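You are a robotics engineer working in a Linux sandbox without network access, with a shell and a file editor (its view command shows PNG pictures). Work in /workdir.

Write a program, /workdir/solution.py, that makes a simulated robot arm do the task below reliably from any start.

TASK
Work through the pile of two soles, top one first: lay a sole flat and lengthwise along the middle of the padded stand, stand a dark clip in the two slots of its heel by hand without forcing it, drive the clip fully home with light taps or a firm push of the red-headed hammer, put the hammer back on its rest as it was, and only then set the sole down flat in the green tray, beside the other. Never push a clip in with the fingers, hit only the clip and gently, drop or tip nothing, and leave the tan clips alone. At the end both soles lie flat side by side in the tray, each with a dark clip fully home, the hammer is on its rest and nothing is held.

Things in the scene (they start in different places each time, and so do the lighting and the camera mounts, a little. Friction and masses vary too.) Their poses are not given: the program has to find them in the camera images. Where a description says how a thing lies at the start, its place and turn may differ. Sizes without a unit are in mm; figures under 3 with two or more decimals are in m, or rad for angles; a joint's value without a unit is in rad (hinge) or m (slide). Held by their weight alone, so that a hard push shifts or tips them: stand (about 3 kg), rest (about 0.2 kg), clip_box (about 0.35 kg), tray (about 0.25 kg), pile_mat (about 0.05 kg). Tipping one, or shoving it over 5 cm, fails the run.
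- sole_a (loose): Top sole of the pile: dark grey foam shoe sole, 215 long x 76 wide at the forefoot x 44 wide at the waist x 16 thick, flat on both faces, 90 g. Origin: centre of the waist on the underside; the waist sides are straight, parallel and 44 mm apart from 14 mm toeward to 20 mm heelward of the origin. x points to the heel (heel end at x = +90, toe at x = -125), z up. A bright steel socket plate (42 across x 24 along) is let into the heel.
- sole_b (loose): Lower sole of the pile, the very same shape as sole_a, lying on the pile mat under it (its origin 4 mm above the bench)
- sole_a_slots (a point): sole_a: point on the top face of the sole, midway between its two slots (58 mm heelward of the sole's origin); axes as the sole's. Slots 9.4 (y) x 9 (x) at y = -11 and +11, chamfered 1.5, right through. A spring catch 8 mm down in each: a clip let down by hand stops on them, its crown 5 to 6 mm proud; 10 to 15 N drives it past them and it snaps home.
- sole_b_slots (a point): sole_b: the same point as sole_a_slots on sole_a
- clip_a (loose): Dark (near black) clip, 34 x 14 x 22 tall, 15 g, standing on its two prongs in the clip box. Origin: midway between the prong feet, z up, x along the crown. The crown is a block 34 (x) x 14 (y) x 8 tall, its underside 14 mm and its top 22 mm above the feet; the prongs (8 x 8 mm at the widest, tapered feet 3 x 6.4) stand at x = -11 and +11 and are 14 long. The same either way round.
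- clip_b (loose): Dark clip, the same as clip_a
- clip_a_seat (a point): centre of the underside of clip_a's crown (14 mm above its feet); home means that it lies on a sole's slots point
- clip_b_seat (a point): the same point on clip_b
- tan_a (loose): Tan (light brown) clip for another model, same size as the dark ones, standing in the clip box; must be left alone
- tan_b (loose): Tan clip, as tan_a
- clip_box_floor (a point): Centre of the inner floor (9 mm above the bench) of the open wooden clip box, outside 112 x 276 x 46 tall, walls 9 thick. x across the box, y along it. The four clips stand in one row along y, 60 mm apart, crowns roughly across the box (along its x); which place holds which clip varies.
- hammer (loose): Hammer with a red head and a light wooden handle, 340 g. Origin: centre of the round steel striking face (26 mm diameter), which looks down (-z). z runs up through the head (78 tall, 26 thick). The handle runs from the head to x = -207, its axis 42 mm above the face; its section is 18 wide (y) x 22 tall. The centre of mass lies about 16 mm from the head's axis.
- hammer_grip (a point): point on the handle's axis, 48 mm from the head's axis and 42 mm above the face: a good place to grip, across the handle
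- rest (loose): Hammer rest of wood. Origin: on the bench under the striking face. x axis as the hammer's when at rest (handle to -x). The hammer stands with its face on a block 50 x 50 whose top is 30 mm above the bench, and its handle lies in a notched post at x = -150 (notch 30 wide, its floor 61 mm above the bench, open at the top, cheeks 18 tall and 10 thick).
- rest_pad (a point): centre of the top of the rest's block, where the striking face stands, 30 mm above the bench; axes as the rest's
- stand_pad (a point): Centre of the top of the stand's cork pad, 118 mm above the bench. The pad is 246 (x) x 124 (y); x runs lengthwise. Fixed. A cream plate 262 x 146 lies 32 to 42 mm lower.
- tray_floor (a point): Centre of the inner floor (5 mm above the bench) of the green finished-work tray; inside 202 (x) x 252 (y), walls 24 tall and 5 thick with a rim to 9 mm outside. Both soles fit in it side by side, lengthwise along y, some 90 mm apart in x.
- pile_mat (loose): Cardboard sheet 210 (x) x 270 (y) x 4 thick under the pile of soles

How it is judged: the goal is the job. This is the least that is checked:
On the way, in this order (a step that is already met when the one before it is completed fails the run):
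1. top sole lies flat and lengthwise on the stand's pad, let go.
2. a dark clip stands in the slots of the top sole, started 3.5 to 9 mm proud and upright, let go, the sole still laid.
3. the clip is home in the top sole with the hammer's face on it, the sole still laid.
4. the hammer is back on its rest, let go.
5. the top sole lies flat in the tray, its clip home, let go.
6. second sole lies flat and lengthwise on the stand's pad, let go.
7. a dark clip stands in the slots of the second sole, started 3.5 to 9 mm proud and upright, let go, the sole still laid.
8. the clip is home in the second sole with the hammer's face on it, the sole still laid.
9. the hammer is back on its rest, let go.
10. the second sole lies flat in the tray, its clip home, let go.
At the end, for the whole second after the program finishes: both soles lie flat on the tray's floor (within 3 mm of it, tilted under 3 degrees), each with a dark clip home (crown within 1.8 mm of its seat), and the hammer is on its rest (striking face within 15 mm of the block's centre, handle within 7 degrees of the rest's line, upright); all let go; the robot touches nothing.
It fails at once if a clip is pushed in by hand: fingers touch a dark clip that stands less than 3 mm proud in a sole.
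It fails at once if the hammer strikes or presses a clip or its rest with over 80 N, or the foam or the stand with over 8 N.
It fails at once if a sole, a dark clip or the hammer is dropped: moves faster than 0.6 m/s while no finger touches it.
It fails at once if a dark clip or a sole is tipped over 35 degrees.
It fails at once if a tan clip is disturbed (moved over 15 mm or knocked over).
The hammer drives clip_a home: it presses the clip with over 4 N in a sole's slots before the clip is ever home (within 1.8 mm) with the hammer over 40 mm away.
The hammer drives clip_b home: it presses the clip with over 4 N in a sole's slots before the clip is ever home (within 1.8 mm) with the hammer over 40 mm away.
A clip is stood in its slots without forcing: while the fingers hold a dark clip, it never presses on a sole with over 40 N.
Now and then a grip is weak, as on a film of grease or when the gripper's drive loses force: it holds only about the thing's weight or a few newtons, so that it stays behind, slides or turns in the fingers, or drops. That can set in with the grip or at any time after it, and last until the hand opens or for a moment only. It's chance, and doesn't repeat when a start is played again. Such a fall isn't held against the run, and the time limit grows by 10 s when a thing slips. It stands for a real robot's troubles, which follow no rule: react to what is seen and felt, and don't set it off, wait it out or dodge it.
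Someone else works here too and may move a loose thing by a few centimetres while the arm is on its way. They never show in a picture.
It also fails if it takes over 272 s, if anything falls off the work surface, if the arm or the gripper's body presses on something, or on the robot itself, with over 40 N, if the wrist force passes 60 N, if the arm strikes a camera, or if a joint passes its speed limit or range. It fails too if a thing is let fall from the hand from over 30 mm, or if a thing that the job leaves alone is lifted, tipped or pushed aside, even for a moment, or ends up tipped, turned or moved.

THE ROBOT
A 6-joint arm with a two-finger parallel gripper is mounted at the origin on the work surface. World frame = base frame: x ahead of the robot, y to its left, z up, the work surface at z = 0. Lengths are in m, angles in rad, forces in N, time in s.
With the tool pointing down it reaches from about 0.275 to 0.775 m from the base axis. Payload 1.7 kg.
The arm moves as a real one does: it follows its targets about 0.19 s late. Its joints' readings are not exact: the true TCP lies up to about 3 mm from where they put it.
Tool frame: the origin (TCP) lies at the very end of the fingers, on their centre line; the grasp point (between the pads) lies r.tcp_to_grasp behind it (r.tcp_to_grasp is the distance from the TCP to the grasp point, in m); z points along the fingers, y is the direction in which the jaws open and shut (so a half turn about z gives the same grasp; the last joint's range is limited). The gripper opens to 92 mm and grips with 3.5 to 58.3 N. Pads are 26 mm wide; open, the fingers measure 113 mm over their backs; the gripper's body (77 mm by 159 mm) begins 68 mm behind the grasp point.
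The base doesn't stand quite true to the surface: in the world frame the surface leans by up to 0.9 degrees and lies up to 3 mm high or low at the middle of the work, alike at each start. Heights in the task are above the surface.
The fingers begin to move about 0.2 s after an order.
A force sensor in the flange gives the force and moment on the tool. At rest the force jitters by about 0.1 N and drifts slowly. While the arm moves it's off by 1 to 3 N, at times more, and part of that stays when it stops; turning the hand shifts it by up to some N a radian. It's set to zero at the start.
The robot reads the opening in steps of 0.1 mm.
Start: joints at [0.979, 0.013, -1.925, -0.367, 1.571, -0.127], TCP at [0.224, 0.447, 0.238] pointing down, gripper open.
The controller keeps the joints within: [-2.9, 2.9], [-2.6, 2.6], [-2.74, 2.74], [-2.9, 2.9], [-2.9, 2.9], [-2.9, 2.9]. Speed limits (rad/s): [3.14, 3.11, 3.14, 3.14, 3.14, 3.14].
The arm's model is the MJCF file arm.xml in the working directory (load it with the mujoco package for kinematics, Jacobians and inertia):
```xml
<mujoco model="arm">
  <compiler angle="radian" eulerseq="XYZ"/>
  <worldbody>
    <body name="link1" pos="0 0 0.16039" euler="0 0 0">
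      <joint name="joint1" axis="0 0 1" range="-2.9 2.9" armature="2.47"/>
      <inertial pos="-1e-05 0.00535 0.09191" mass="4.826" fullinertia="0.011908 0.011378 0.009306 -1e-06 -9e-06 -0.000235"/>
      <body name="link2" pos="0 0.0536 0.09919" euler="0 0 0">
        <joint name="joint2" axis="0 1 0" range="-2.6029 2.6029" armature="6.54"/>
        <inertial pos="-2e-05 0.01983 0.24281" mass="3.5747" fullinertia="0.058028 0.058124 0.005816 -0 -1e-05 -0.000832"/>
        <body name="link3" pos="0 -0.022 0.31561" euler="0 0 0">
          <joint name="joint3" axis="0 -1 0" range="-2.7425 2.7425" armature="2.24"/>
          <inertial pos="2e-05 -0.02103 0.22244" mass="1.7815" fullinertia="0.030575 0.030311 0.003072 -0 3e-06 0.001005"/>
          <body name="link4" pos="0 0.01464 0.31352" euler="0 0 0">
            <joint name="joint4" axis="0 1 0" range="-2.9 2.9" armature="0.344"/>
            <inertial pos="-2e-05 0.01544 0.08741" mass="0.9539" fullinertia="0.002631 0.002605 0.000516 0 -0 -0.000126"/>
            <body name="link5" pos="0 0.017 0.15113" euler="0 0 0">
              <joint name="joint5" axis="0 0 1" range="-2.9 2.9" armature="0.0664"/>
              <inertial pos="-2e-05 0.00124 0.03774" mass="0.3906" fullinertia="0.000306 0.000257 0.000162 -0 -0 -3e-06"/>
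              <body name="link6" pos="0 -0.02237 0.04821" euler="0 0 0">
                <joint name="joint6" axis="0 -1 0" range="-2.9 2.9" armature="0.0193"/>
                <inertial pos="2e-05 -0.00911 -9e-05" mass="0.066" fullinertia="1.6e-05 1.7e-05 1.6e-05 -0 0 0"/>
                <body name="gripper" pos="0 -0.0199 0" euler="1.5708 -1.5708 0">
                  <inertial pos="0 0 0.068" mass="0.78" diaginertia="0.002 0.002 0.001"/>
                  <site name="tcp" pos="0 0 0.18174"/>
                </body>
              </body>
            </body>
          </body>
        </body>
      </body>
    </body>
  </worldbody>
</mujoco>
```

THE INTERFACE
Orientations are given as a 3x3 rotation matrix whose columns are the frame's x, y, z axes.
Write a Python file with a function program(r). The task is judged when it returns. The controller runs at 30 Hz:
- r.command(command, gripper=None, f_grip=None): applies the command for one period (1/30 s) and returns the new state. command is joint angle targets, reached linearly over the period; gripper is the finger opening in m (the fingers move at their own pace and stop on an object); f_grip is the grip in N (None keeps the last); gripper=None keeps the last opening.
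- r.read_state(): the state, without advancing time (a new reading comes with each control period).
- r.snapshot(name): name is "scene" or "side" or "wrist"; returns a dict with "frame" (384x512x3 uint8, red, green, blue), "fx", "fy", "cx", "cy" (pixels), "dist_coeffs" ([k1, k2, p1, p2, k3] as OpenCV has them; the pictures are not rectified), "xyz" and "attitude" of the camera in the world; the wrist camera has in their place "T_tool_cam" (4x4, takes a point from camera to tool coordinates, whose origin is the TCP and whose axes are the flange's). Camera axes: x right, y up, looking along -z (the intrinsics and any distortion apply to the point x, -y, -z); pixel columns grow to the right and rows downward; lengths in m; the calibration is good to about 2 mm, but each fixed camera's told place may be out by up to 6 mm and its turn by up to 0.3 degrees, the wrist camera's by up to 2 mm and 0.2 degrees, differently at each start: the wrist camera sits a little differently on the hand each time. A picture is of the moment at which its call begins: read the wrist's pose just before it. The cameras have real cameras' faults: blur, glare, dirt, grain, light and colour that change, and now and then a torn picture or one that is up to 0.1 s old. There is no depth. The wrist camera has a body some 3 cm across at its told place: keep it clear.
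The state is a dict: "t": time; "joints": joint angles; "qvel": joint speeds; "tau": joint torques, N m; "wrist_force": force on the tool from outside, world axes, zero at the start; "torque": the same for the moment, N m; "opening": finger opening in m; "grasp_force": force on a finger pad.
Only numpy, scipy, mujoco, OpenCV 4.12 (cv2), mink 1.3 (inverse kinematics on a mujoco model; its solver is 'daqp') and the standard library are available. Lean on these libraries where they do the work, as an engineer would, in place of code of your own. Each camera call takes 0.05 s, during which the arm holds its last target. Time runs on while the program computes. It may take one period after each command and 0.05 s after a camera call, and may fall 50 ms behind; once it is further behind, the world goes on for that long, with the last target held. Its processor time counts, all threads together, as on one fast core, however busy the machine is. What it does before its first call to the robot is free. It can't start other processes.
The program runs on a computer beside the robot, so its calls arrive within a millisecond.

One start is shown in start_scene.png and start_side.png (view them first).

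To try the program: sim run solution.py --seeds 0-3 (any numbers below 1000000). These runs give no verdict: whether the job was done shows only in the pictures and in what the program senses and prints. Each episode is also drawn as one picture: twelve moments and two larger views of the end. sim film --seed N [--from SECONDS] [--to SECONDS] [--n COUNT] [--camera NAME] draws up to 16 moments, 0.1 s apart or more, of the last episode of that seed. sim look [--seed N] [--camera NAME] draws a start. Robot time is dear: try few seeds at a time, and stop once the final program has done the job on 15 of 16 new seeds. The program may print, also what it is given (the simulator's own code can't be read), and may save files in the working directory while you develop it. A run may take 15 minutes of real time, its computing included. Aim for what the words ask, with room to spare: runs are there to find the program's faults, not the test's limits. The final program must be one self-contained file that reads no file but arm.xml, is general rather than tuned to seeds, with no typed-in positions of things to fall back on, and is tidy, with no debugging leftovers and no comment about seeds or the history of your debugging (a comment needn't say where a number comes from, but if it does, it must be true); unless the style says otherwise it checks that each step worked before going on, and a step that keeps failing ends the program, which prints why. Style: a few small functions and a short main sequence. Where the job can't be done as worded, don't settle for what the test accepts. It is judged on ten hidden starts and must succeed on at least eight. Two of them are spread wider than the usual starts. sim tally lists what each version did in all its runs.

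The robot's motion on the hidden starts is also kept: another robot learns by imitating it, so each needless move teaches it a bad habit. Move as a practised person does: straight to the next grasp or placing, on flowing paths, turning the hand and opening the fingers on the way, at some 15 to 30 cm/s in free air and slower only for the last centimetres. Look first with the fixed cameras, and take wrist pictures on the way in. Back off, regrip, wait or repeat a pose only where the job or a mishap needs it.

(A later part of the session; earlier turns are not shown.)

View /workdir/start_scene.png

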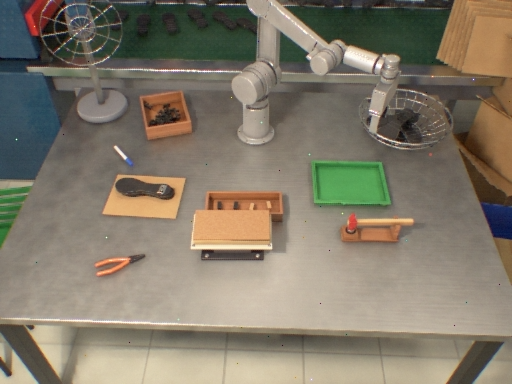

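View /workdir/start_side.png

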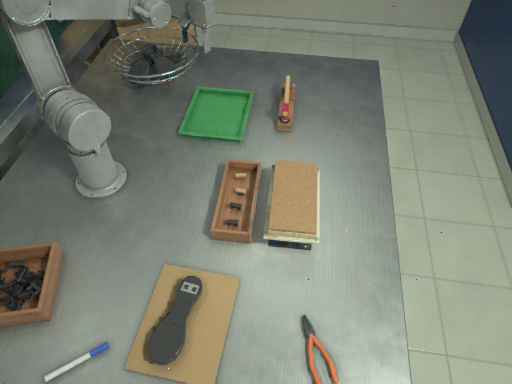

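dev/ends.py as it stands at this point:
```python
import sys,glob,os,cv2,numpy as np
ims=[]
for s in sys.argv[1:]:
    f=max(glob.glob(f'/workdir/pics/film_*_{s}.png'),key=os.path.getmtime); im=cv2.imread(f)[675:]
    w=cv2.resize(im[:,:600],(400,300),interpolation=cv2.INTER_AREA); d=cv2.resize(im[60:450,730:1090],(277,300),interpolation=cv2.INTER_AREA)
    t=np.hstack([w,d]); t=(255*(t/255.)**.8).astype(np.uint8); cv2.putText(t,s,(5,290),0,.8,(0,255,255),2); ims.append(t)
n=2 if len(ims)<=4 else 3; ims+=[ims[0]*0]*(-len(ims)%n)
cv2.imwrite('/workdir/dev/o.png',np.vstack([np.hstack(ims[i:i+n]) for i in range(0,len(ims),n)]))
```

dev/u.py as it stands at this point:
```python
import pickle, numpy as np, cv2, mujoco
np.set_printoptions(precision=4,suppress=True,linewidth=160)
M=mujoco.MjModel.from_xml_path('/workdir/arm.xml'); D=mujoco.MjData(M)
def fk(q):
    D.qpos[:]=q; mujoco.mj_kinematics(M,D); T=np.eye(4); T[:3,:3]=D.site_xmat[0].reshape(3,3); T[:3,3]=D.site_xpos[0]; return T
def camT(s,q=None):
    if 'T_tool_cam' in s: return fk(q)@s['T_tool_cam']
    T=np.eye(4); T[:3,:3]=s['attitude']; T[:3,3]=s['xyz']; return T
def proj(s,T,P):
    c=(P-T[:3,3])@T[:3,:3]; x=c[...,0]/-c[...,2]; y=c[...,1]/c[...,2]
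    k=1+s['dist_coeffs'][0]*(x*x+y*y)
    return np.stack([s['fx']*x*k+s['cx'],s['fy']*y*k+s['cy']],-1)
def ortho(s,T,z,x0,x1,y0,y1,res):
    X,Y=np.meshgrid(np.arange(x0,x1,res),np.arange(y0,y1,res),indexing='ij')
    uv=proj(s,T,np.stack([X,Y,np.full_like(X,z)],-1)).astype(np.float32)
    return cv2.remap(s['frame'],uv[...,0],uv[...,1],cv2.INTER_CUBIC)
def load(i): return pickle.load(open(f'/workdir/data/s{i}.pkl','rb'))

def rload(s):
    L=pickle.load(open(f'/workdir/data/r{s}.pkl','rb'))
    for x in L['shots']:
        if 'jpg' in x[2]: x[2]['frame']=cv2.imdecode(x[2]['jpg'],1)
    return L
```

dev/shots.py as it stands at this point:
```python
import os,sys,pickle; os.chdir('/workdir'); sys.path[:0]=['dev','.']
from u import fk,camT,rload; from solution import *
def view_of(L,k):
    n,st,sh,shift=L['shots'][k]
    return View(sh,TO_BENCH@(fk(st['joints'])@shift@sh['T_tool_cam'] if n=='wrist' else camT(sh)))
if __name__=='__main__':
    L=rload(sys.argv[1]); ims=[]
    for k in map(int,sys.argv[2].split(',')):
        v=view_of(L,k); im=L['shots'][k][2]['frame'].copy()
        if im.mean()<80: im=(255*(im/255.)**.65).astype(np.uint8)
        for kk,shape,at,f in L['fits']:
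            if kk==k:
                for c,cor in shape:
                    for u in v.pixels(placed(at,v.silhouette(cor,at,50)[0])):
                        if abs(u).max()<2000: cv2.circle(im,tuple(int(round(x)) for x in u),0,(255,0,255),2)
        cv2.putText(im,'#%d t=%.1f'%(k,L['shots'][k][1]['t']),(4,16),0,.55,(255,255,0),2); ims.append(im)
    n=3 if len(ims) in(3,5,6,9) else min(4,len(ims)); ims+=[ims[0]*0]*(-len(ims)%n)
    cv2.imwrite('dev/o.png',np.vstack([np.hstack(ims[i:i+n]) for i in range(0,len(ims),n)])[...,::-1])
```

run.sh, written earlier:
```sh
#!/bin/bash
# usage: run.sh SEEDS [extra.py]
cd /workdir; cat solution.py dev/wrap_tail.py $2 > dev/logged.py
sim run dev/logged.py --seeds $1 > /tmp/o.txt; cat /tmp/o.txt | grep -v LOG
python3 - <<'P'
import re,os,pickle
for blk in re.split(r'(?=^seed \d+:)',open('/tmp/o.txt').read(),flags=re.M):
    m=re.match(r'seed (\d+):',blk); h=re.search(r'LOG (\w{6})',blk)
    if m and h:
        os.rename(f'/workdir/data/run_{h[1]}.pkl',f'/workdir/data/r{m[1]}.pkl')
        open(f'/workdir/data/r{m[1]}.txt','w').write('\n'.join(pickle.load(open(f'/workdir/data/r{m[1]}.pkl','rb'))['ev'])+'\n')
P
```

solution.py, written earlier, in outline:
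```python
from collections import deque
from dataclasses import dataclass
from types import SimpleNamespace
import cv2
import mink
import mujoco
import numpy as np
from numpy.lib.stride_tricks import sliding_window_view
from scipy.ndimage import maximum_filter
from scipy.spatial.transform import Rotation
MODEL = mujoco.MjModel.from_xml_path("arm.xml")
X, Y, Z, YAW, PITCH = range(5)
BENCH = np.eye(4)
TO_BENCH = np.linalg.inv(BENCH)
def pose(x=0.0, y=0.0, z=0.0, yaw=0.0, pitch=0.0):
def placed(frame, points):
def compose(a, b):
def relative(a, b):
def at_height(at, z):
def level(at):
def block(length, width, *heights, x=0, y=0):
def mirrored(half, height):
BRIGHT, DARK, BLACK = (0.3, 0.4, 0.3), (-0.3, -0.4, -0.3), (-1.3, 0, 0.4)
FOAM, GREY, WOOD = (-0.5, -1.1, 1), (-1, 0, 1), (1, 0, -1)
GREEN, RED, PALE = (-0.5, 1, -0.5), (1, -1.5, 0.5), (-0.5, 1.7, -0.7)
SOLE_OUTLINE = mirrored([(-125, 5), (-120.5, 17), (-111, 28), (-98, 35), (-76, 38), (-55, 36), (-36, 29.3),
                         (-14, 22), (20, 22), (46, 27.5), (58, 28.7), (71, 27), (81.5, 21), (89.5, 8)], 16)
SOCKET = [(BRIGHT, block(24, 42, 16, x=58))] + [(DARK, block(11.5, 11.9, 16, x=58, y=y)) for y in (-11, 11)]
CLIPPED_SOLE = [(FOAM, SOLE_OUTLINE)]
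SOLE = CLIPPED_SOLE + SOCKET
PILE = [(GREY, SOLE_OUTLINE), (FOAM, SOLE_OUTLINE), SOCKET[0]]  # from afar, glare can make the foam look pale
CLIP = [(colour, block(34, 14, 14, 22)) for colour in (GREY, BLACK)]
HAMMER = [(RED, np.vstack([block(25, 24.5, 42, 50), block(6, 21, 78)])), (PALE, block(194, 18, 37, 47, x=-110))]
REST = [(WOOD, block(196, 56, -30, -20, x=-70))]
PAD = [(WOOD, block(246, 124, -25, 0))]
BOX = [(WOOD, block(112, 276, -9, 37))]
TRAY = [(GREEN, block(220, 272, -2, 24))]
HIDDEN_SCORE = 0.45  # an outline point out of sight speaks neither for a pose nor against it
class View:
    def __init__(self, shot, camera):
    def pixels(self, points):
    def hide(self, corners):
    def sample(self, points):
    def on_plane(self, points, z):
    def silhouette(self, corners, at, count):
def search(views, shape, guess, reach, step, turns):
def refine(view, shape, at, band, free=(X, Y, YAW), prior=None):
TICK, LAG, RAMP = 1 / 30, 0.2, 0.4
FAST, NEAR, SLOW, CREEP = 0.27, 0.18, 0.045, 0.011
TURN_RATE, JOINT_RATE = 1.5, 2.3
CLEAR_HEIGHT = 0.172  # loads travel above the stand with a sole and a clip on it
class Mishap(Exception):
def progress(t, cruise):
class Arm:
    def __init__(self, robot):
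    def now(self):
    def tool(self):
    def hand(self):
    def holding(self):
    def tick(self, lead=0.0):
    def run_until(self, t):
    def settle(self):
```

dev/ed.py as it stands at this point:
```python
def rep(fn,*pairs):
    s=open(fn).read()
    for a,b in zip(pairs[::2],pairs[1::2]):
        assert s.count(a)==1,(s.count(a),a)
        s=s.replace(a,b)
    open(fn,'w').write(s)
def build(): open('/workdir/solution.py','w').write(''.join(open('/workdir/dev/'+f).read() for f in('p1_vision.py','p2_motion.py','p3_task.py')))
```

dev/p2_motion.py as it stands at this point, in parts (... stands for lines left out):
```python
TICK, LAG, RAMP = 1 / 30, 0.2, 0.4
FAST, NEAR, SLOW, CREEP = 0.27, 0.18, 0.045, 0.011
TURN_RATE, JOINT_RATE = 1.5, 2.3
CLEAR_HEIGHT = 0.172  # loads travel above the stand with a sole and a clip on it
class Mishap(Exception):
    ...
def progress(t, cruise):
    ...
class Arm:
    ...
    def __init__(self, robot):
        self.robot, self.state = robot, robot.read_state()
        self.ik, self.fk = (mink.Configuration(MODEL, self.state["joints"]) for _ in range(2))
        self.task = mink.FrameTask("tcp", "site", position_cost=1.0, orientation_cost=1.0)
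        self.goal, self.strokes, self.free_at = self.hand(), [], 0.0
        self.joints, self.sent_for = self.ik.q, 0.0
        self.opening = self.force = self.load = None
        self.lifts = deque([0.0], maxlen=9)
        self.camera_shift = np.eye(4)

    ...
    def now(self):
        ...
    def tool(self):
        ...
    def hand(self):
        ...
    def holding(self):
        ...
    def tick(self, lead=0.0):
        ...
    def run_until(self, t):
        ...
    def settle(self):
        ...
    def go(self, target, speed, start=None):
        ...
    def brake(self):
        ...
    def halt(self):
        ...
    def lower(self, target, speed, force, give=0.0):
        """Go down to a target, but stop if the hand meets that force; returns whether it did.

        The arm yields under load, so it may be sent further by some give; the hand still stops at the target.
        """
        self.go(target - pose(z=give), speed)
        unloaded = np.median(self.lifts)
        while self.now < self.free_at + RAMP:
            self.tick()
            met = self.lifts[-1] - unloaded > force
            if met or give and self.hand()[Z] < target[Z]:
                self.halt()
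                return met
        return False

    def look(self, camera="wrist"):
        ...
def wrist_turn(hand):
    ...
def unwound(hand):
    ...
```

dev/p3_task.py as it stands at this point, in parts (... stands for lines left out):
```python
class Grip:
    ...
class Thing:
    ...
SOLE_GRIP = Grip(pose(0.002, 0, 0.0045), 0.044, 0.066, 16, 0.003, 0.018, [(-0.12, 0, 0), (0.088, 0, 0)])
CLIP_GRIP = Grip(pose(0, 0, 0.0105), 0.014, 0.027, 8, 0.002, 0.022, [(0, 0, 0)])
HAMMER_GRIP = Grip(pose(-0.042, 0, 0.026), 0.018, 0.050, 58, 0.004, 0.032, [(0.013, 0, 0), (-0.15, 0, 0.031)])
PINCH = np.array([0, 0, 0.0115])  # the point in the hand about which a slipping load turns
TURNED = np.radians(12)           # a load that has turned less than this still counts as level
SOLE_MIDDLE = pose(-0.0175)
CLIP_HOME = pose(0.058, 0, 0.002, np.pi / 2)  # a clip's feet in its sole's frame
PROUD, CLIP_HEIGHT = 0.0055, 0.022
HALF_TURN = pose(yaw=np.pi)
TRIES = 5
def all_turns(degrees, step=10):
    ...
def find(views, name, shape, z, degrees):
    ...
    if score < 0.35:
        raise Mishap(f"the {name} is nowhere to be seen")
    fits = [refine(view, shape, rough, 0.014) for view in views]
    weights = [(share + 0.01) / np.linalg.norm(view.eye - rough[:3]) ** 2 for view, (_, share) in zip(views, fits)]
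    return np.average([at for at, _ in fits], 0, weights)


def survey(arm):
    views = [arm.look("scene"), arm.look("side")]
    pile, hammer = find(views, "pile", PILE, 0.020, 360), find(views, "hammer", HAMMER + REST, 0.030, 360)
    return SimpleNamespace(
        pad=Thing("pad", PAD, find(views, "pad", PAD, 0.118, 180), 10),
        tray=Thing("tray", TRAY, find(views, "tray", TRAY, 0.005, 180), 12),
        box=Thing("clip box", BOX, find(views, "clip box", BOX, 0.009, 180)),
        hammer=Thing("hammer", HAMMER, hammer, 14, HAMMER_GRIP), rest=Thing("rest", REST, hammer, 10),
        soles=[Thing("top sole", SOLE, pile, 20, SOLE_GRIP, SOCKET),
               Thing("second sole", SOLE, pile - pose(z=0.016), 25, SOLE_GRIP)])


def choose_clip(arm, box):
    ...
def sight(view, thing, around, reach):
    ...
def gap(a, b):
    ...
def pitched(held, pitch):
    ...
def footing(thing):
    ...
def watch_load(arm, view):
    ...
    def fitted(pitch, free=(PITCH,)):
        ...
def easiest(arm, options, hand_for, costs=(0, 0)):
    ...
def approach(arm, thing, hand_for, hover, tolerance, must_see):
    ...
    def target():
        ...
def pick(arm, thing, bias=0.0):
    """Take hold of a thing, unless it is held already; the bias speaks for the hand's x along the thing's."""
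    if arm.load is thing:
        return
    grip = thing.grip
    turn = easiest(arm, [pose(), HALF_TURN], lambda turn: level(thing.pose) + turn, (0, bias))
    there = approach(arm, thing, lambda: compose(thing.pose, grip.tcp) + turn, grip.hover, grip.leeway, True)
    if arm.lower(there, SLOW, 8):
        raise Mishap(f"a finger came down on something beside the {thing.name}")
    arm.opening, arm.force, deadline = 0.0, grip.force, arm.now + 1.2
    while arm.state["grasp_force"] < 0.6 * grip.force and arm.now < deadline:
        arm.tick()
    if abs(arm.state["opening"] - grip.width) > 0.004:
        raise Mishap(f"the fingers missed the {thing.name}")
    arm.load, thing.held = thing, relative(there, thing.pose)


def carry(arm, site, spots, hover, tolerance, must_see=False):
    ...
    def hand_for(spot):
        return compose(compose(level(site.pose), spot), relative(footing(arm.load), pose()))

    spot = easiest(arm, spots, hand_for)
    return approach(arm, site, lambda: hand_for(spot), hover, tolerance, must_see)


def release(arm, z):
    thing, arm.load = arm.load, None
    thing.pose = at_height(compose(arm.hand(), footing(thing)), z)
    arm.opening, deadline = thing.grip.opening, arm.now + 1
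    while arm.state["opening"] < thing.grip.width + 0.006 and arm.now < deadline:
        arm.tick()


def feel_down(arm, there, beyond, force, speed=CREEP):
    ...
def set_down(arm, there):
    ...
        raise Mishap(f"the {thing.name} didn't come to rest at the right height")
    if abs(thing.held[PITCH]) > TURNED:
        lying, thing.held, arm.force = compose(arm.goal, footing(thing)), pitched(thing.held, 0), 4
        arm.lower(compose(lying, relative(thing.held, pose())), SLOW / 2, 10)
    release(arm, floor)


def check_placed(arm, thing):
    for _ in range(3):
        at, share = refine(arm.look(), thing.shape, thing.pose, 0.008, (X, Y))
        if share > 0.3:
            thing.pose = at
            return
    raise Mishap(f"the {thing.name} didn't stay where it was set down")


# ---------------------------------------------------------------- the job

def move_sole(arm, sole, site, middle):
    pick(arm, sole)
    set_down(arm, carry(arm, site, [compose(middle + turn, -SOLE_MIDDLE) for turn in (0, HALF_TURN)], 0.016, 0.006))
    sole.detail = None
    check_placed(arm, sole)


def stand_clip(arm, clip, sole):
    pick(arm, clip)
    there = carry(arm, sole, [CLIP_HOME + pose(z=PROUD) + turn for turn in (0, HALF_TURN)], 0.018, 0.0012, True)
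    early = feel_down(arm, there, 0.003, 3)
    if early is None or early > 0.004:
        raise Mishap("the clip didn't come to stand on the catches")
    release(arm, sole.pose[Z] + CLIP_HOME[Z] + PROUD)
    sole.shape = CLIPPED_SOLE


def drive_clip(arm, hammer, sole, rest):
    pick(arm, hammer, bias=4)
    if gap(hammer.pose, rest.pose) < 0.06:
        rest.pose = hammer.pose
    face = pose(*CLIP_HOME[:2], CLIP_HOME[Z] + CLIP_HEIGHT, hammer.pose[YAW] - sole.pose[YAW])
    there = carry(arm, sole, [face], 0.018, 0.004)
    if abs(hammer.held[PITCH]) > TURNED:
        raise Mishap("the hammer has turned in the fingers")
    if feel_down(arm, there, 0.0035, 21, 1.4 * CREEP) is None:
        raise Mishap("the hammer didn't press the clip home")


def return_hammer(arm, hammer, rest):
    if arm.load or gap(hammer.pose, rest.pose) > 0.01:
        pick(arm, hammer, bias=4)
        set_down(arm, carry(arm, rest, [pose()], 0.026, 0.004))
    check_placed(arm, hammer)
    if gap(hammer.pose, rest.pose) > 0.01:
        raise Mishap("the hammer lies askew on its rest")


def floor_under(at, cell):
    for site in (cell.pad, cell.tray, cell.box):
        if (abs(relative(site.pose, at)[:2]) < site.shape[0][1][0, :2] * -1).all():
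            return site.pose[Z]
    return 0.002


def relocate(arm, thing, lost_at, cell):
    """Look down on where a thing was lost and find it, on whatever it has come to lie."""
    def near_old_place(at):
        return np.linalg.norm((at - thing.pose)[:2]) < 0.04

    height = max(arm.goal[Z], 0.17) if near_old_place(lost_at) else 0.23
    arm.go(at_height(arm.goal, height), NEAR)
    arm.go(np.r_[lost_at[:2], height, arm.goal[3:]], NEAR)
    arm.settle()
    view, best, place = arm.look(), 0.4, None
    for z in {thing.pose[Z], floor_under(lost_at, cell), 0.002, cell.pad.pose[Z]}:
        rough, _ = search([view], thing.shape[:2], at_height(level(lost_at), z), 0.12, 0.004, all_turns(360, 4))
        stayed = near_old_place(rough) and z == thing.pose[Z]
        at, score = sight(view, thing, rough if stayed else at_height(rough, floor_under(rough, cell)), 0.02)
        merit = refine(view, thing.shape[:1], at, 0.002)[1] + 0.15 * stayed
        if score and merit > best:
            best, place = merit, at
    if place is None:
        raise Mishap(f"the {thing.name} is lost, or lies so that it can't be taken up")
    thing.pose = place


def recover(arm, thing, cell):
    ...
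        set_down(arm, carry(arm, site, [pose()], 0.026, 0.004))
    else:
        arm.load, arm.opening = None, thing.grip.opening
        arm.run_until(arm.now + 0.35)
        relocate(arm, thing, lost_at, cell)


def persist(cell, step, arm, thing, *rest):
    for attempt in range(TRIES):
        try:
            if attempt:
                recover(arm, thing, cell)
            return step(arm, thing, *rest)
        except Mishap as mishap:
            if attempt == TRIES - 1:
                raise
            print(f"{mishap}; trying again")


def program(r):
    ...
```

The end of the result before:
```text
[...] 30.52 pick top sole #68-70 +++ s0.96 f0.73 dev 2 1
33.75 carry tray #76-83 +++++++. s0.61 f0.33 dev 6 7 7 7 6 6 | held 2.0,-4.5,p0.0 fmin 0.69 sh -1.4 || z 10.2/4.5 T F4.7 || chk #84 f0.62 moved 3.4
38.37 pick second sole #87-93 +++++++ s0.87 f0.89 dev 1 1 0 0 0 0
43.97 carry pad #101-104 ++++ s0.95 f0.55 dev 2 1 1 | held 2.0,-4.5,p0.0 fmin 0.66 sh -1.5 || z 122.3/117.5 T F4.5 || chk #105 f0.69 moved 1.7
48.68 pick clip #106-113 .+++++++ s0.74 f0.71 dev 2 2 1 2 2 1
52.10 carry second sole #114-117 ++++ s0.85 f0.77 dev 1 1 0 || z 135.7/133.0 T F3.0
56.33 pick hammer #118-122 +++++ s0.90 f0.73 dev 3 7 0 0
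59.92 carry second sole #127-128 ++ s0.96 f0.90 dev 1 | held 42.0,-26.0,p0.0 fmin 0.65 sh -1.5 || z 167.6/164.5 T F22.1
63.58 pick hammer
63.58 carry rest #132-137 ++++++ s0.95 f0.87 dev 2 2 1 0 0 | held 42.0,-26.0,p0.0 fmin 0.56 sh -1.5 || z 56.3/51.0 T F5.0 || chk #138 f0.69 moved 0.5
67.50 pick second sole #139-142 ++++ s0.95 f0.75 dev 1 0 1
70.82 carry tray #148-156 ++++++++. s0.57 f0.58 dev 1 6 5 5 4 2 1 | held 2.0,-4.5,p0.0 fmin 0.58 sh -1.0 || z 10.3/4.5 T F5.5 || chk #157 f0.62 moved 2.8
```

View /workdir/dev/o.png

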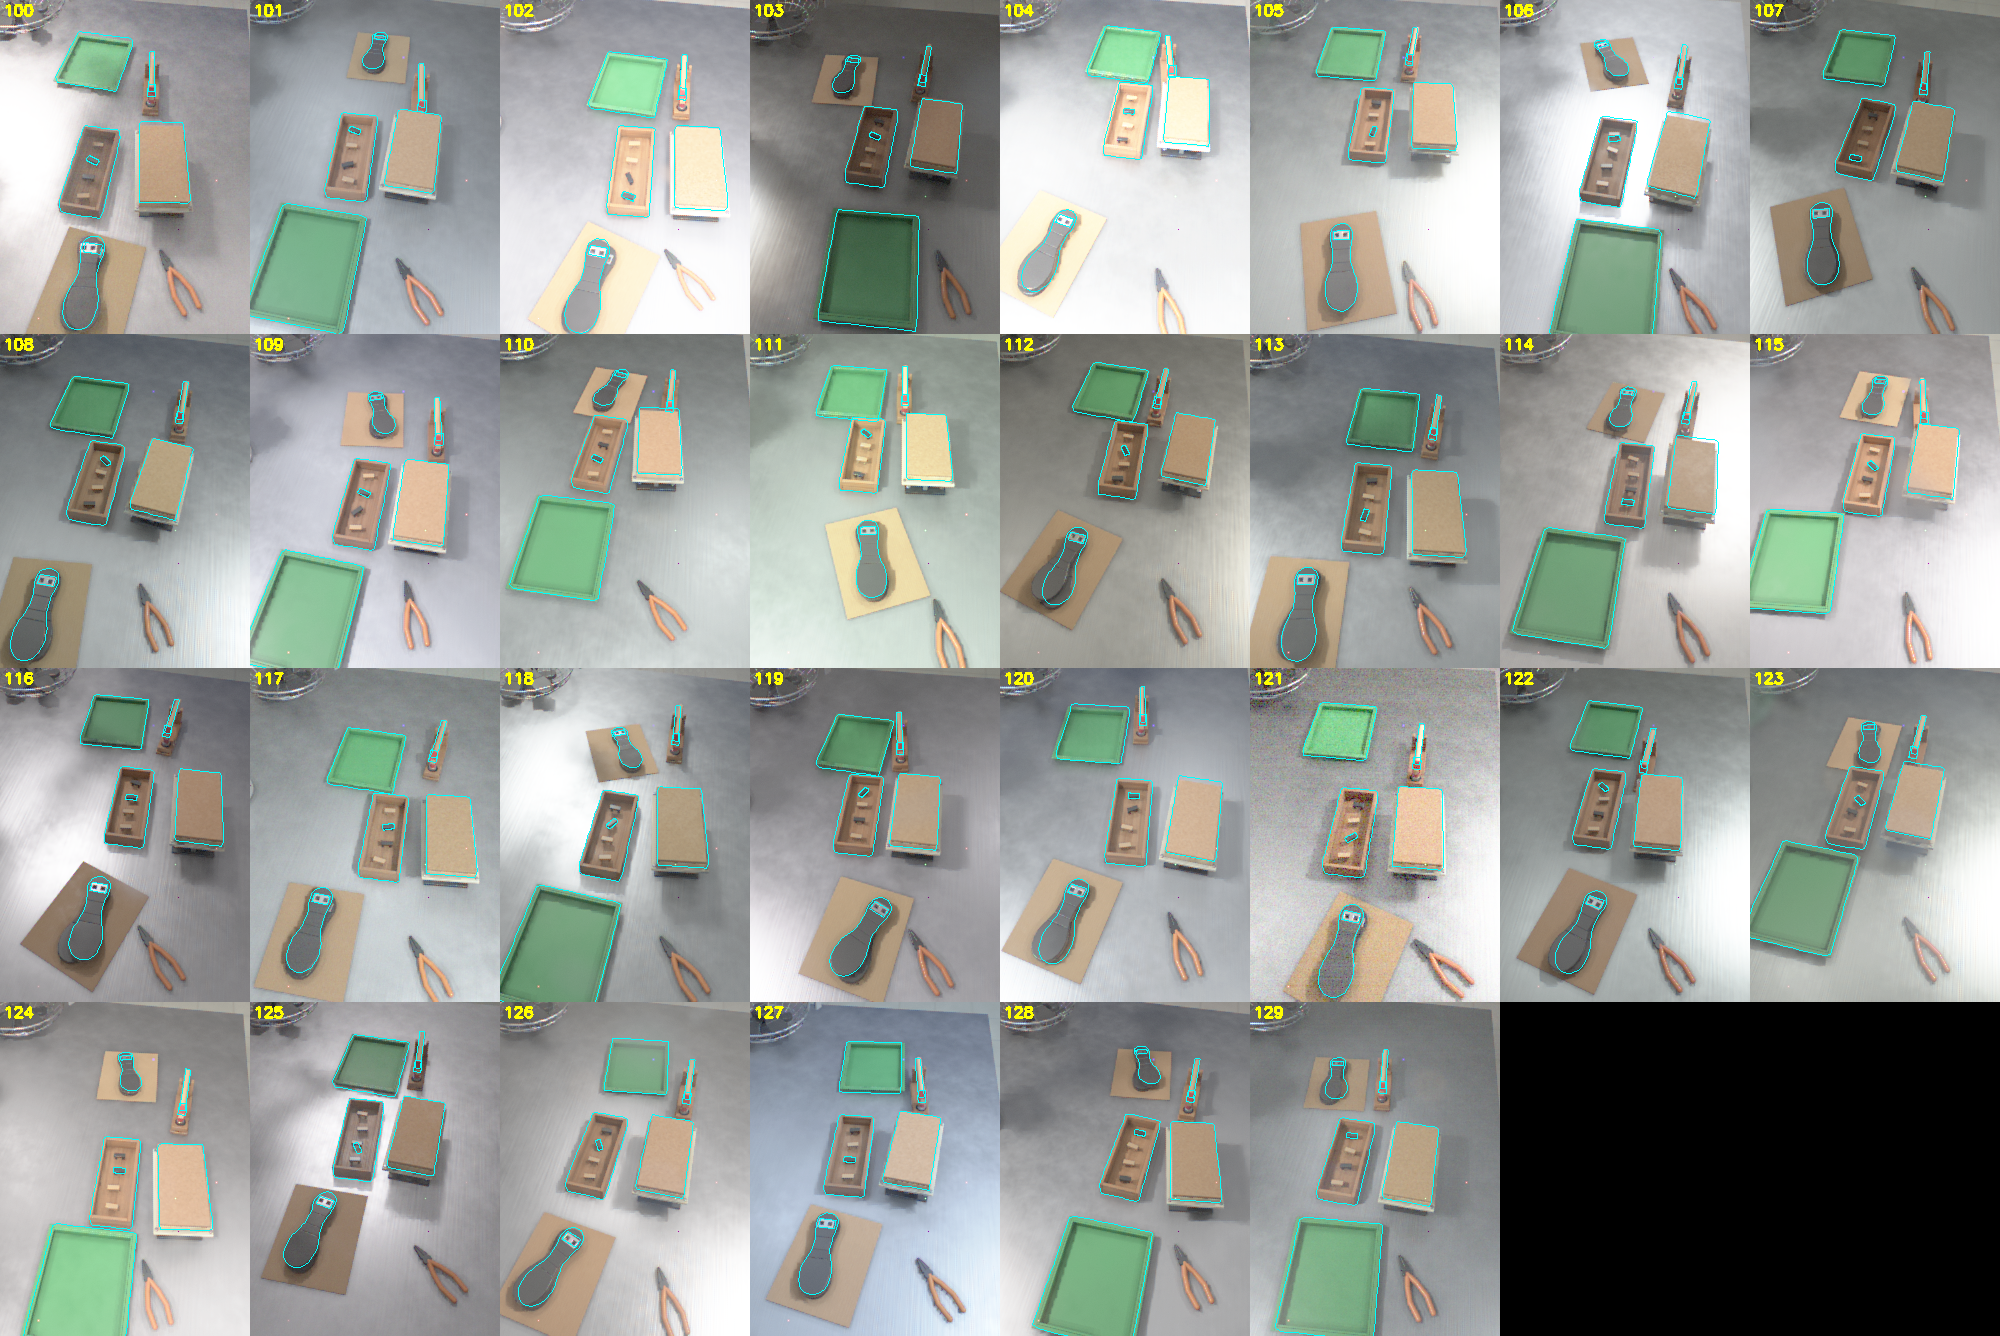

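```bash
cd /workdir && export OMP_NUM_THREADS=1 OPENBLAS_NUM_THREADS=1; cat > dev/faultB.py <<'E'

_F = dict(n=0, load=None, t=0)
def fault(arm, g, f):
    if arm.load is not _F['load']:
        _F['load'] = arm.load
        if arm.load: _F['n'] += 1; _F['t'] = arm.now; _F[arm.load.name] = _F.get(arm.load.name, 0) + 1
    if not arm.load: return g, f
    dt, key = arm.now - _F['t'], (arm.load.name, _F[arm.load.name]); h = arm.hand()
    if key == ('top sole', 1) and .6 < dt < 1.2: return .06, f
    if key == ('top sole', 3) and 1.0 < dt < 1.3: return .0443, 3.5
    if key == ('second sole', 1) and dt > 1.05 and dt < 1.6: return .06, f
    return g, f
E
dev/run.sh 11 dev/faultB.py; python3 dev/brief.py 11; python3 dev/ends.py 103 11
```

View /workdir/dev/o.png

```text
seed 11: ran (58.85 s, 0.45 s of it while the program computed)
  peaks (forces smoothed over 0.04 s; joint_speed as a share of its limit): {'wrist_N': 20.62, 'joint_speed': 0.63}
  printed:
    the top sole slipped out of the fingers; trying again
    the top sole slipped out of the fingers; trying again
    a finger came down on something beside the top sole; trying again
    a finger came down on something beside the top sole; trying again
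    a finger came down on something beside the top sole; trying again
    Stopped: a finger came down on something beside the top sole
seed 11 drawn, picture: /workdir/pics/film_70_11.png
1 run
== seed 11
0.33 pick top sole #4-9 ++++++ s0.83 f0.95 dev 1 1 1 0 0
5.47 carry pad | held -2.0,-4.5,p0.0 fmin 0.86 sh -0.4
6.28 WEAK top sole gf 0.0 | held -2.0,-4.5,p0.0 fmin 0.11 sh -0.4
7.01 MISHAP the top sole slipped out of the fingers
7.01 recover top sole
7.38 relocate top sole #14-14 +.. s0.78 f0.99 dev 
8.88 pick top sole #15-33 +++++++++++++++++++ s0.79 f0.97 dev 4 5 5 4 4 4 3 3 2 2 1 2 2 2 2 1 1 1
13.03 carry pad #40-43 ++++ s0.95 f0.43 dev 3 4 0 | held 2.0,-4.5,p0.0 fmin 0.60 sh -1.2 || z 122.3/117.5 T F5.4 || chk #44 f0.74 moved 1.3
17.36 pick clip #45-53 ...++++++ s0.93 f0.81 dev 2 2 2 2 1
20.89 carry top sole #54-57 ++++ s0.83 f0.75 dev 1 1 0 || z 135.7/133.0 T F3.6
25.16 pick hammer #58-71 ++++++++++++++ s0.87 f0.63 dev 5 4 4 4 3 4 3 3 2 1 1 1 0
28.86 carry top sole #72-79 ......++ s0.93 f0.68 dev 4 | held 42.0,-26.0,p0.0 fmin 0.52 sh -1.2 || z 167.8/164.5 T F21.3
32.09 pick hammer
32.09 carry rest #80-89 ....++++++ s0.96 f0.84 dev 1 1 1 1 0 | held 42.0,-26.0,p0.0 fmin 0.52 sh -1.2 || z 56.3/51.0 T F5.7 || chk #90 f0.61 moved 0.9
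35.59 pick top sole #91-93 +++ s0.97 f0.85 dev 1 0
38.52 carry tray | held 2.0,-4.5,p0.0 fmin 0.73 sh -1.3
39.58 WEAK top sole gf 3.5 | held 2.0,-4.5,p0.0 fmin 0.14 sh -1.5
40.21 MISHAP the top sole slipped out of the fingers
40.21 recover top sole
40.58 relocate top sole #99-99 ..++ s0.66 f0.46 dev 0
42.08 pick top sole #100-111 ++++++++++++ s0.71 f0.36 dev 16 16 15 14 5 4 3 1 13 10 0 || z 22.8/9.5 T F8.6
44.48 MISHAP a finger came down on something beside the top sole
44.48 recover top sole
44.84 relocate top sole #112-112 .++ s0.60 f0.32 dev 4
46.38 pick top sole #113-122 +++++...++ s0.69 f0.32 dev 4 4 3 5 5 0 || z 21.9/9.5 T F10.5
48.49 MISHAP a finger came down on something beside the top sole
48.49 recover top sole
48.86 relocate top sole #123-123 .++ s0.62 f0.41 dev 0
50.39 pick top sole #124-133 +++.+..+++ s0.75 f0.34 dev 14 11 1 3 6 1 || z 22.7/9.5 T F9.1
52.51 MISHAP a finger came down on something beside the top sole
52.51 recover top sole
52.88 relocate top sole #134-134 .++ s0.61 f0.33 dev 0
54.41 pick top sole #135-147 ++++..++++.++ s0.73 f0.32 dev 2 2 12 3 2 4 1 6 0 || z 23.1/9.5 T F13.2
56.88 MISHAP a finger came down on something beside the top sole
```

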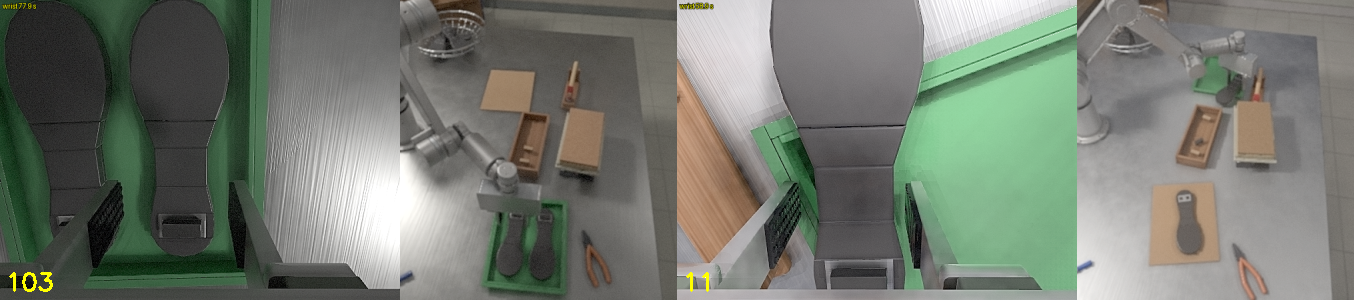

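```bash
cd /workdir && export OMP_NUM_THREADS=1 OPENBLAS_NUM_THREADS=1; cat > dev/t14.py <<'E'
import sys,re,os; os.chdir('/workdir'); sys.path[:0]=['dev','.']
from u import *; import solution as S
for s in sys.argv[1:]:
    L=pickle.load(open(f'data/r{s}.pkl','rb'))
    for e in L['ev']:
        m=re.search(r'^\s*(\S+) lower to 16[0-9].*',e)
        if m:
            t=float(m[1]); T=[x[0] for x in L['ticks'] if t-1.6<x[0]['t']<=t+.01]
            z=np.array([(S.TO_BENCH@fk(x['joints']))[2,3]*1e3 for x in T]); F=np.array([x['wrist_force'][2] for x in T]); F-=np.median(F[:8])
            i=np.argmax(F>4); print(s,'touch %.1f end %.1f travel %.1f dip %.1f'%(z[i],z[-1],z[i]-z[-1],(np.maximum.accumulate(F)-F)[i:].max()),' '.join('%.0f'%f for f in F[i-2:]))
E
python3 dev/t14.py 3 4 5 6 7 8 9 10 11 103
```

```text
7 touch 173.1 end 167.7 travel 5.4 dip 10.1 3 4 4 6 7 8 9 10 12 9 2 2 13 11 11 13 13 14 16 17 17 18 20 21
7 touch 173.2 end 167.7 travel 5.4 dip 8.4 1 3 5 5 6 7 8 9 10 11 6 3 2 15 10 11 13 14 15 17 17 19 19 21 22
8 touch 173.2 end 167.7 travel 5.4 dip 11.5 0 4 4 5 5 7 9 9 11 12 6 1 7 14 11 12 13 14 16 17 18 19 21
8 touch 173.2 end 167.7 travel 5.5 dip 9.5 0 3 4 5 6 8 8 11 10 11 3 2 3 15 11 12 13 14 16 17 19 20 21 23
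9 touch 173.1 end 167.6 travel 5.5 dip 11.0 1 3 4 4 5 7 8 10 10 10 11 0 2 14 10 10 13 14 15 16 17 18 19 20 21
9 touch 173.1 end 167.7 travel 5.3 dip 13.9 3 3 4 5 7 9 9 10 11 13 13 -0 2 16 13 13 14 15 16 18 19 20 21
10 touch 173.1 end 167.7 travel 5.5 dip 13.5 0 3 4 4 5 7 8 10 9 11 4 15 1 3 15 12 13 15 15 17 18 20 20 22
10 touch 173.1 end 167.7 travel 5.4 dip 12.0 3 4 5 5 6 8 10 10 11 12 13 1 3 13 14 12 14 15 16 17 18 20 20 22
11 touch 173.1 end 167.8 travel 5.3 dip 9.4 3 4 4 6 6 9 9 10 11 2 1 10 14 10 12 13 14 16 17 18 19 20 21
103 touch 177.1 end 171.9 travel 5.1 dip 11.4 3 4 5 7 8 9 10 12 13 5 1 3 14 11 12 13 14 16 17 18 19 20 21
103 touch 172.9 end 167.6 travel 5.3 dip 9.2 4 4 6 7 8 10 10 9 1 1 2 14 10 11 12 13 15 16 17 19 19 20 21
```

```bash
cd /workdir/dev && export OMP_NUM_THREADS=1 OPENBLAS_NUM_THREADS=1 && python3 - <<'E'
from ed import *
rep('p2_motion.py',
'''        self.lifts = deque([0.0], maxlen=9)
''','''        self.lifts = deque([0.0], maxlen=9)  # the latest upward forces on the hand
        self.relief = 0.0                    # how far that force fell back during the last lowering
''',
'''        unloaded = np.median(self.lifts)
        while self.now < self.free_at + RAMP:
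            self.tick()
''','''        unloaded = peak = np.median(self.lifts)
        self.relief = 0.0
        while self.now < self.free_at + RAMP:
            self.tick()
            peak = max(peak, self.lifts[-1])
            self.relief = max(self.relief, peak - self.lifts[-1])
''')
rep('p3_task.py',
'''        raise Mishap(f"a finger came down on something beside the {thing.name}")
''','''        if grip is not SOLE_GRIP:
            raise Mishap(f"a finger came down on something beside the {thing.name}")
        arm.go(arm.goal + pose(z=0.002), SLOW)  # a sole that lies across a rim can be gripped just above the rim
''',
'''    if feel_down(arm, there, 0.0035, 21, 1.4 * CREEP) is None:
''','''    early = feel_down(arm, there, 0.0035, 21, 1.4 * CREEP)
    snapped = arm.relief > 5
    if early is None or early > 0.002 and not snapped:
''',
'def persist(cell, step, arm, thing, *rest):\n','def persist(cell, step, arm, thing, *others):\n    """Do a step; after a mishap, recover the thing that it handles and try again a few times."""\n',
'step(arm, thing, *rest)','step(arm, thing, *others)',
'def survey(arm):\n','def survey(arm):\n    """Find everything but the clips with the fixed cameras."""\n',
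'def release(arm, z):\n','def release(arm, z):\n    """Open the fingers and note where the load now lies."""\n',
'def check_placed(arm, thing):\n','def check_placed(arm, thing):\n    """See that a thing lies where it was let go, and correct its pose."""\n',
'def move_sole(arm, sole, site, middle):\n','def move_sole(arm, sole, site, middle):\n    """Lay a sole down, either way round, with its middle at a pose on the site."""\n',
'def stand_clip(arm, clip, sole):\n','def stand_clip(arm, clip, sole):\n    """Let a clip down into the slots until it stands on the catches."""\n',
'def drive_clip(arm, hammer, sole, rest):\n','def drive_clip(arm, hammer, sole, rest):\n    """Push the clip home with the hammer\'s face; the snap or the height at which it stops shows that it is."""\n',
'def return_hammer(arm, hammer, rest):\n','def return_hammer(arm, hammer, rest):\n    """Put the hammer back on its rest, unless it lies there already."""\n',
'def floor_under(at, cell):\n','def floor_under(at, cell):\n    """Height of what a thing dropped at that place lands on."""\n',
"site.shape[0][1][0, :2] * -1","site.shape[0][1][:, :2].max(0)",
)
build()
E
cd ..; dev/run.sh 11 dev/faultB.py; python3 dev/brief.py 11 | tail -32; python3 dev/ends.py 11
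```

View /workdir/dev/o.png

```text
seed 11: ran (49.05 s, 0.38 s of it while the program computed)
  peaks (forces smoothed over 0.04 s; joint_speed as a share of its limit): {'wrist_N': 21.35, 'joint_speed': 0.62}
  printed:
    the top sole slipped out of the fingers; trying again
    the top sole slipped out of the fingers; trying again
    the top sole is lost, or lies so that it can't be taken up; trying again
    the top sole is lost, or lies so that it can't be taken up; trying again
    the top sole is lost, or lies so that it can't be taken up; trying again
    Stopped: the top sole is lost, or lies so that it can't be taken up
seed 11 drawn, picture: /workdir/pics/film_71_11.png
1 run
== seed 11
0.38 pick top sole #4-9 ++++++ s0.83 f0.95 dev 1 1 0 0 0
5.53 carry pad | held -2.0,-4.5,p0.0 fmin 0.83 sh -0.4
6.33 WEAK top sole gf 0.0 | held -2.0,-4.5,p0.0 fmin 0.13 sh -0.4
7.06 MISHAP the top sole slipped out of the fingers
7.06 recover top sole
7.42 relocate top sole #14-14 +.+ s0.78 f0.99 dev 11
8.93 pick top sole #15-32 ++++++++++++++++++ s0.77 f0.96 dev 5 5 5 5 4 4 4 3 2 2 2 2 1 1 1 1 1
13.01 carry pad #39-42 ++++ s0.94 f0.46 dev 6 2 0 | held 2.0,-4.5,p0.0 fmin 0.57 sh -1.7 || z 122.4/117.5 T F4.8 || chk #43 f0.72 moved 1.9
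17.34 pick clip #44-52 ...++++++ s0.93 f0.85 dev 2 1 1 1 1
20.88 carry top sole #53-56 ++++ s0.85 f0.76 dev 1 1 0 || z 135.7/133.0 T F3.1
25.14 pick hammer #57-70 ++++++++++++++ s0.86 f0.61 dev 5 5 5 5 3 4 3 3 2 6 1 1 0
28.81 carry top sole #71-78 ......++ s0.94 f0.71 dev 14 | held 42.0,-26.0,p0.0 fmin 0.49 sh -1.7 || z 167.7/164.5 T F21.9
32.08 pick hammer
32.08 carry rest #79-88 ....++++++ s0.96 f0.83 dev 2 2 1 0 0 | held 42.0,-26.0,p0.0 fmin 0.50 sh -1.7 || z 56.3/51.0 T F4.9 || chk #89 f0.60 moved 1.1
35.61 pick top sole #90-92 +++ s0.96 f0.85 dev 1 1
38.54 carry tray | held 2.0,-4.5,p0.0 fmin 0.56 sh -1.5
39.59 WEAK top sole gf 3.5 | held 2.0,-4.5,p0.0 fmin 0.12 sh -2.2
40.23 MISHAP the top sole slipped out of the fingers
40.23 recover top sole
40.59 relocate top sole #98-98 ....
42.09 MISHAP the top sole is lost, or lies so that it can't be taken up
42.09 recover top sole
42.48 relocate top sole #99-99 ..+ s0.64 f0.34 dev 
44.71 MISHAP the top sole is lost, or lies so that it can't be taken up
44.71 recover top sole
45.06 relocate top sole #100-100 ..+ s0.68 f0.34 dev 
45.89 MISHAP the top sole is lost, or lies so that it can't be taken up
45.89 recover top sole
46.24 relocate top sole #101-101 ..+ s0.69 f0.36 dev 
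47.08 MISHAP the top sole is lost, or lies so that it can't be taken up
```

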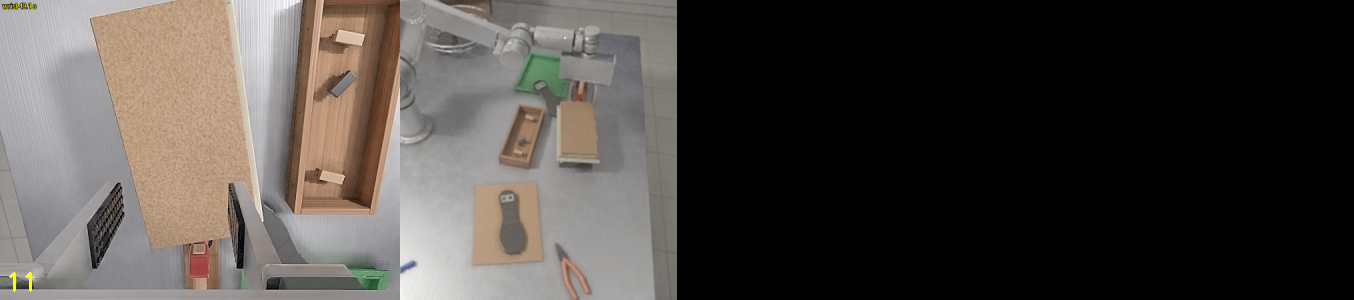

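```bash
cd /workdir && export OMP_NUM_THREADS=1 OPENBLAS_NUM_THREADS=1; python3 dev/shots.py 11 94,95,96,97,98,99; grep -n "#9[3-9]" data/r11.txt
```

View /workdir/dev/o.png

```text
142: 38.88    #93 held (2.0 -0.0 -4.5 y180.0 p0.0) f0.74 shift -1.6
143: 39.19    #94 held (2.0 -0.0 -4.5 y180.0 p0.0) f0.60 shift -1.6
144: 39.51    #95 held (2.0 -0.0 -4.5 y180.0 p0.0) f0.56 shift -1.5
146: 39.83    #96 held (2.0 -0.0 -4.5 y180.0 p0.0) f0.53 shift -2.2
147: 40.14    #97 held (2.0 -0.0 -4.5 y180.0 p0.0) f0.12 shift -2.2
151: 42.09    #98 sight top sole (520.7 247.3 2.0 y305.6 p0.0) s0.50 f0.28 NO  hand (520.2 290.5 229.6 y-92.9 p0.0)
152: 42.09    #98 sight top sole (520.7 247.3 2.0 y305.6 p0.0) s0.50 f0.28 NO  hand (520.2 290.5 229.6 y-92.9 p0.0)
153: 42.09    #98 sight top sole (506.1 280.8 2.0 y130.5 p0.0) s0.45 f0.40 NO  hand (520.2 290.5 229.6 y-92.9 p0.0)
154: 42.09    #98 sight top sole (511.2 273.3 2.0 y130.2 p0.0) s0.48 f0.40 NO  hand (520.2 290.5 229.6 y-92.9 p0.0)
158: 44.71    #99 sight top sole (760.5 63.4 2.0 y259.3 p0.0) s0.17 f0.17 NO  hand (650.4 53.9 229.9 y-92.9 p0.0)
159: 44.71    #99 sight top sole (760.5 63.4 2.0 y259.3 p0.0) s0.17 f0.17 NO  hand (650.4 53.9 229.9 y-92.9 p0.0)
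160: 44.71    #99 sight top sole (532.1 106.1 2.0 y451.0 p0.0) s0.64 f0.34 ok  hand (650.4 53.9 229.9 y-92.9 p0.0)
```

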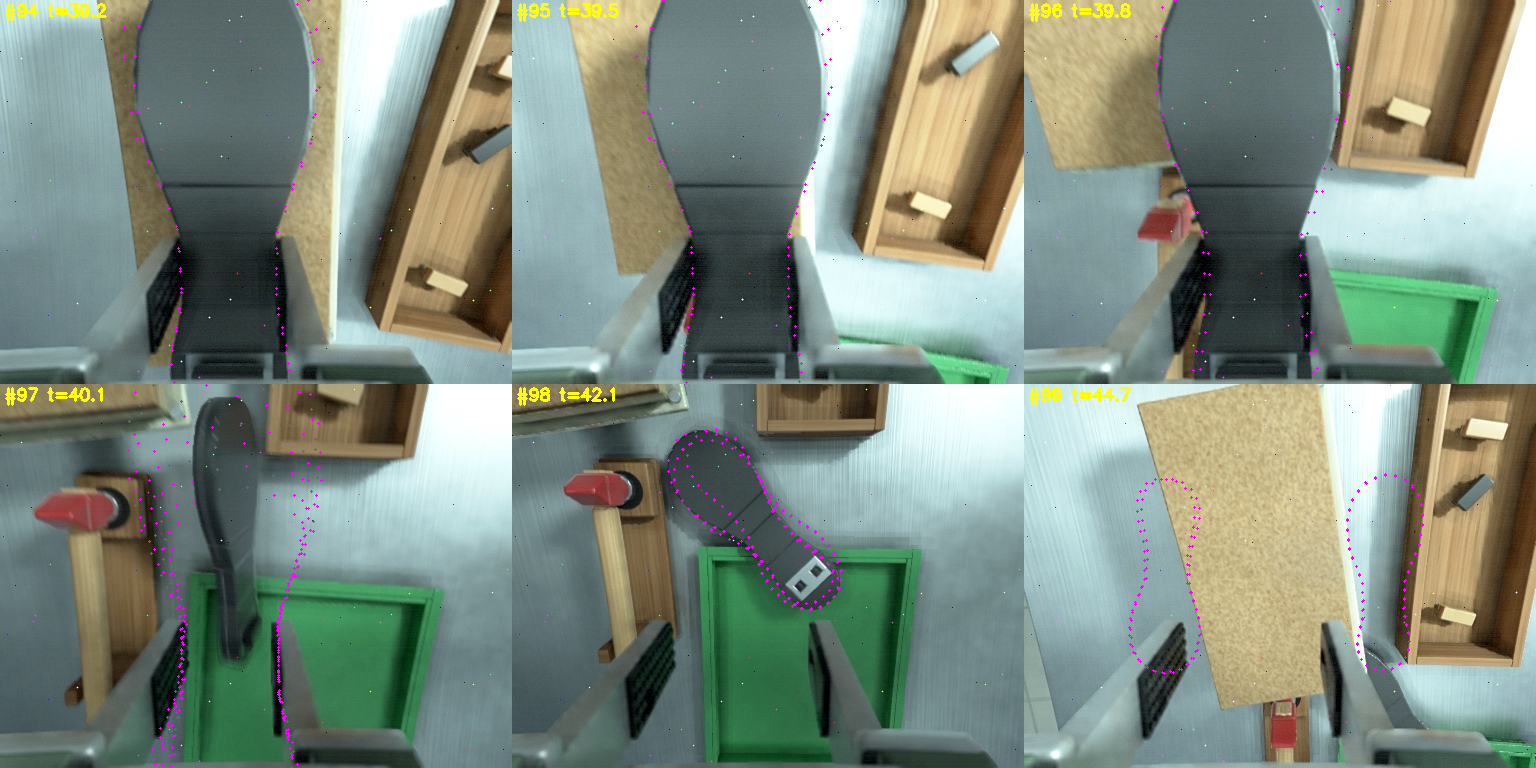

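```bash
cd /workdir/dev && export OMP_NUM_THREADS=1 OPENBLAS_NUM_THREADS=1 && python3 - <<'E'
from ed import *
rep('p3_task.py','''    if place is None:
        raise''','''    if place is None:
        thing.pose = at_height(level(lost_at), floor_under(lost_at, cell))
        raise''')
build()
E
cat > t15.py <<'E'
import os,time,pickle,sys; os.chdir('/workdir'); sys.path[:0]=['dev','.']
from u import load,camT,rload; from solution import *; import solution as S
class A:
    def __init__(s,d): s.d=d
    def look(s,c): return View(s.d[c],TO_BENCH@camT(s.d[c]))
T=[x[2]['T_tool_cam'] for x in rload(103)['shots'] if x[0]=='wrist'][0]; print(T)
cam=T[:3,3]*[1,-1,-1]
g=np.stack(np.meshgrid(np.linspace(-.0385,.0385,9),np.linspace(-.0795,.0795,17),[.0795,.1,.12]),-1).reshape(-1,3)
def dist(P,fr,half,z0,z1):
    q=np.array([relative(level(fr),pose(*p))[:3] for p in P]); q[:,2]=P[:,2]
    d=np.c_[abs(q[:,:2])-half,np.maximum(z0-q[:,2],q[:,2]-z1)]; return np.linalg.norm(d.clip(0),axis=1).min()
def clear(h,pad,sole=True):
    o=[]
    for P,r in((placed(h,g),0),(placed(h,cam[None]),.017)):
        o.append(min(dist(P,pad,[.123,.062],0,.118),dist(P,pad,[.131,.073],0,.086),dist(P,pad,[.108,.038],0,.147) if sole else 1)-r)
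    return np.array(o)*1e3
R=[]
for i in list(range(14))+list(range(100,130)):
    d=load(i); c=survey(A(d)); vs=[A(d).look('scene'),A(d).look('side')]
    row=list(clear(compose(c.hammer.pose,HAMMER_GRIP.tcp),c.pad.pose))
    cl=choose_clip(A(d),c.box)
    row+=list(np.min([clear(compose(compose(c.box.pose,pose(y=y)),CLIP_GRIP.tcp)+pose(yaw=t+u),c.pad.pose) for y in(-.09,.09) for t in(0,np.pi) for u in (-.8,-.4,0,.4,.8)],0))
    row+=list(np.min([clear(compose(c.soles[1].pose,SOLE_GRIP.tcp)+pose(yaw=t),c.pad.pose,False) for t in(0,np.pi)],0))
    row+=list(np.min([clear(compose(compose(c.tray.pose,pose(s,y,yaw=np.pi/2)),SOLE_GRIP.tcp)+pose(yaw=t),c.pad.pose,False) for t in(0,np.pi) for s in(-.046,.046) for y in(-.0175,.0175)],0))
    R.append(row)
R=np.array(R); print('hammer body/cam, clip body/cam, pile, tray'); print(np.sort(R,0)[:6].round())
E
python3 t15.py
```

```text
[[ 0.0002  0.9613  0.2755  0.0772]
 [ 1.     -0.0005  0.0008  0.0165]
 [ 0.0009  0.2755 -0.9613 -0.1613]
 [ 0.      0.      0.      1.    ]]
hammer body/cam, clip body/cam, pile, tray
[[ 50.  58.  13.  39.  84. 100.  62.  77.]
 [ 55.  61.  13.  40. 119. 114.  85.  87.]
 [ 57.  63.  14.  43. 127. 114.  85.  93.]
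 [ 61.  67.  15.  44. 130. 115.  90.  94.]
 [ 64.  67.  16.  44. 134. 133. 108.  95.]
 [ 65.  74.  16.  44. 134. 135. 116. 102.]]
```

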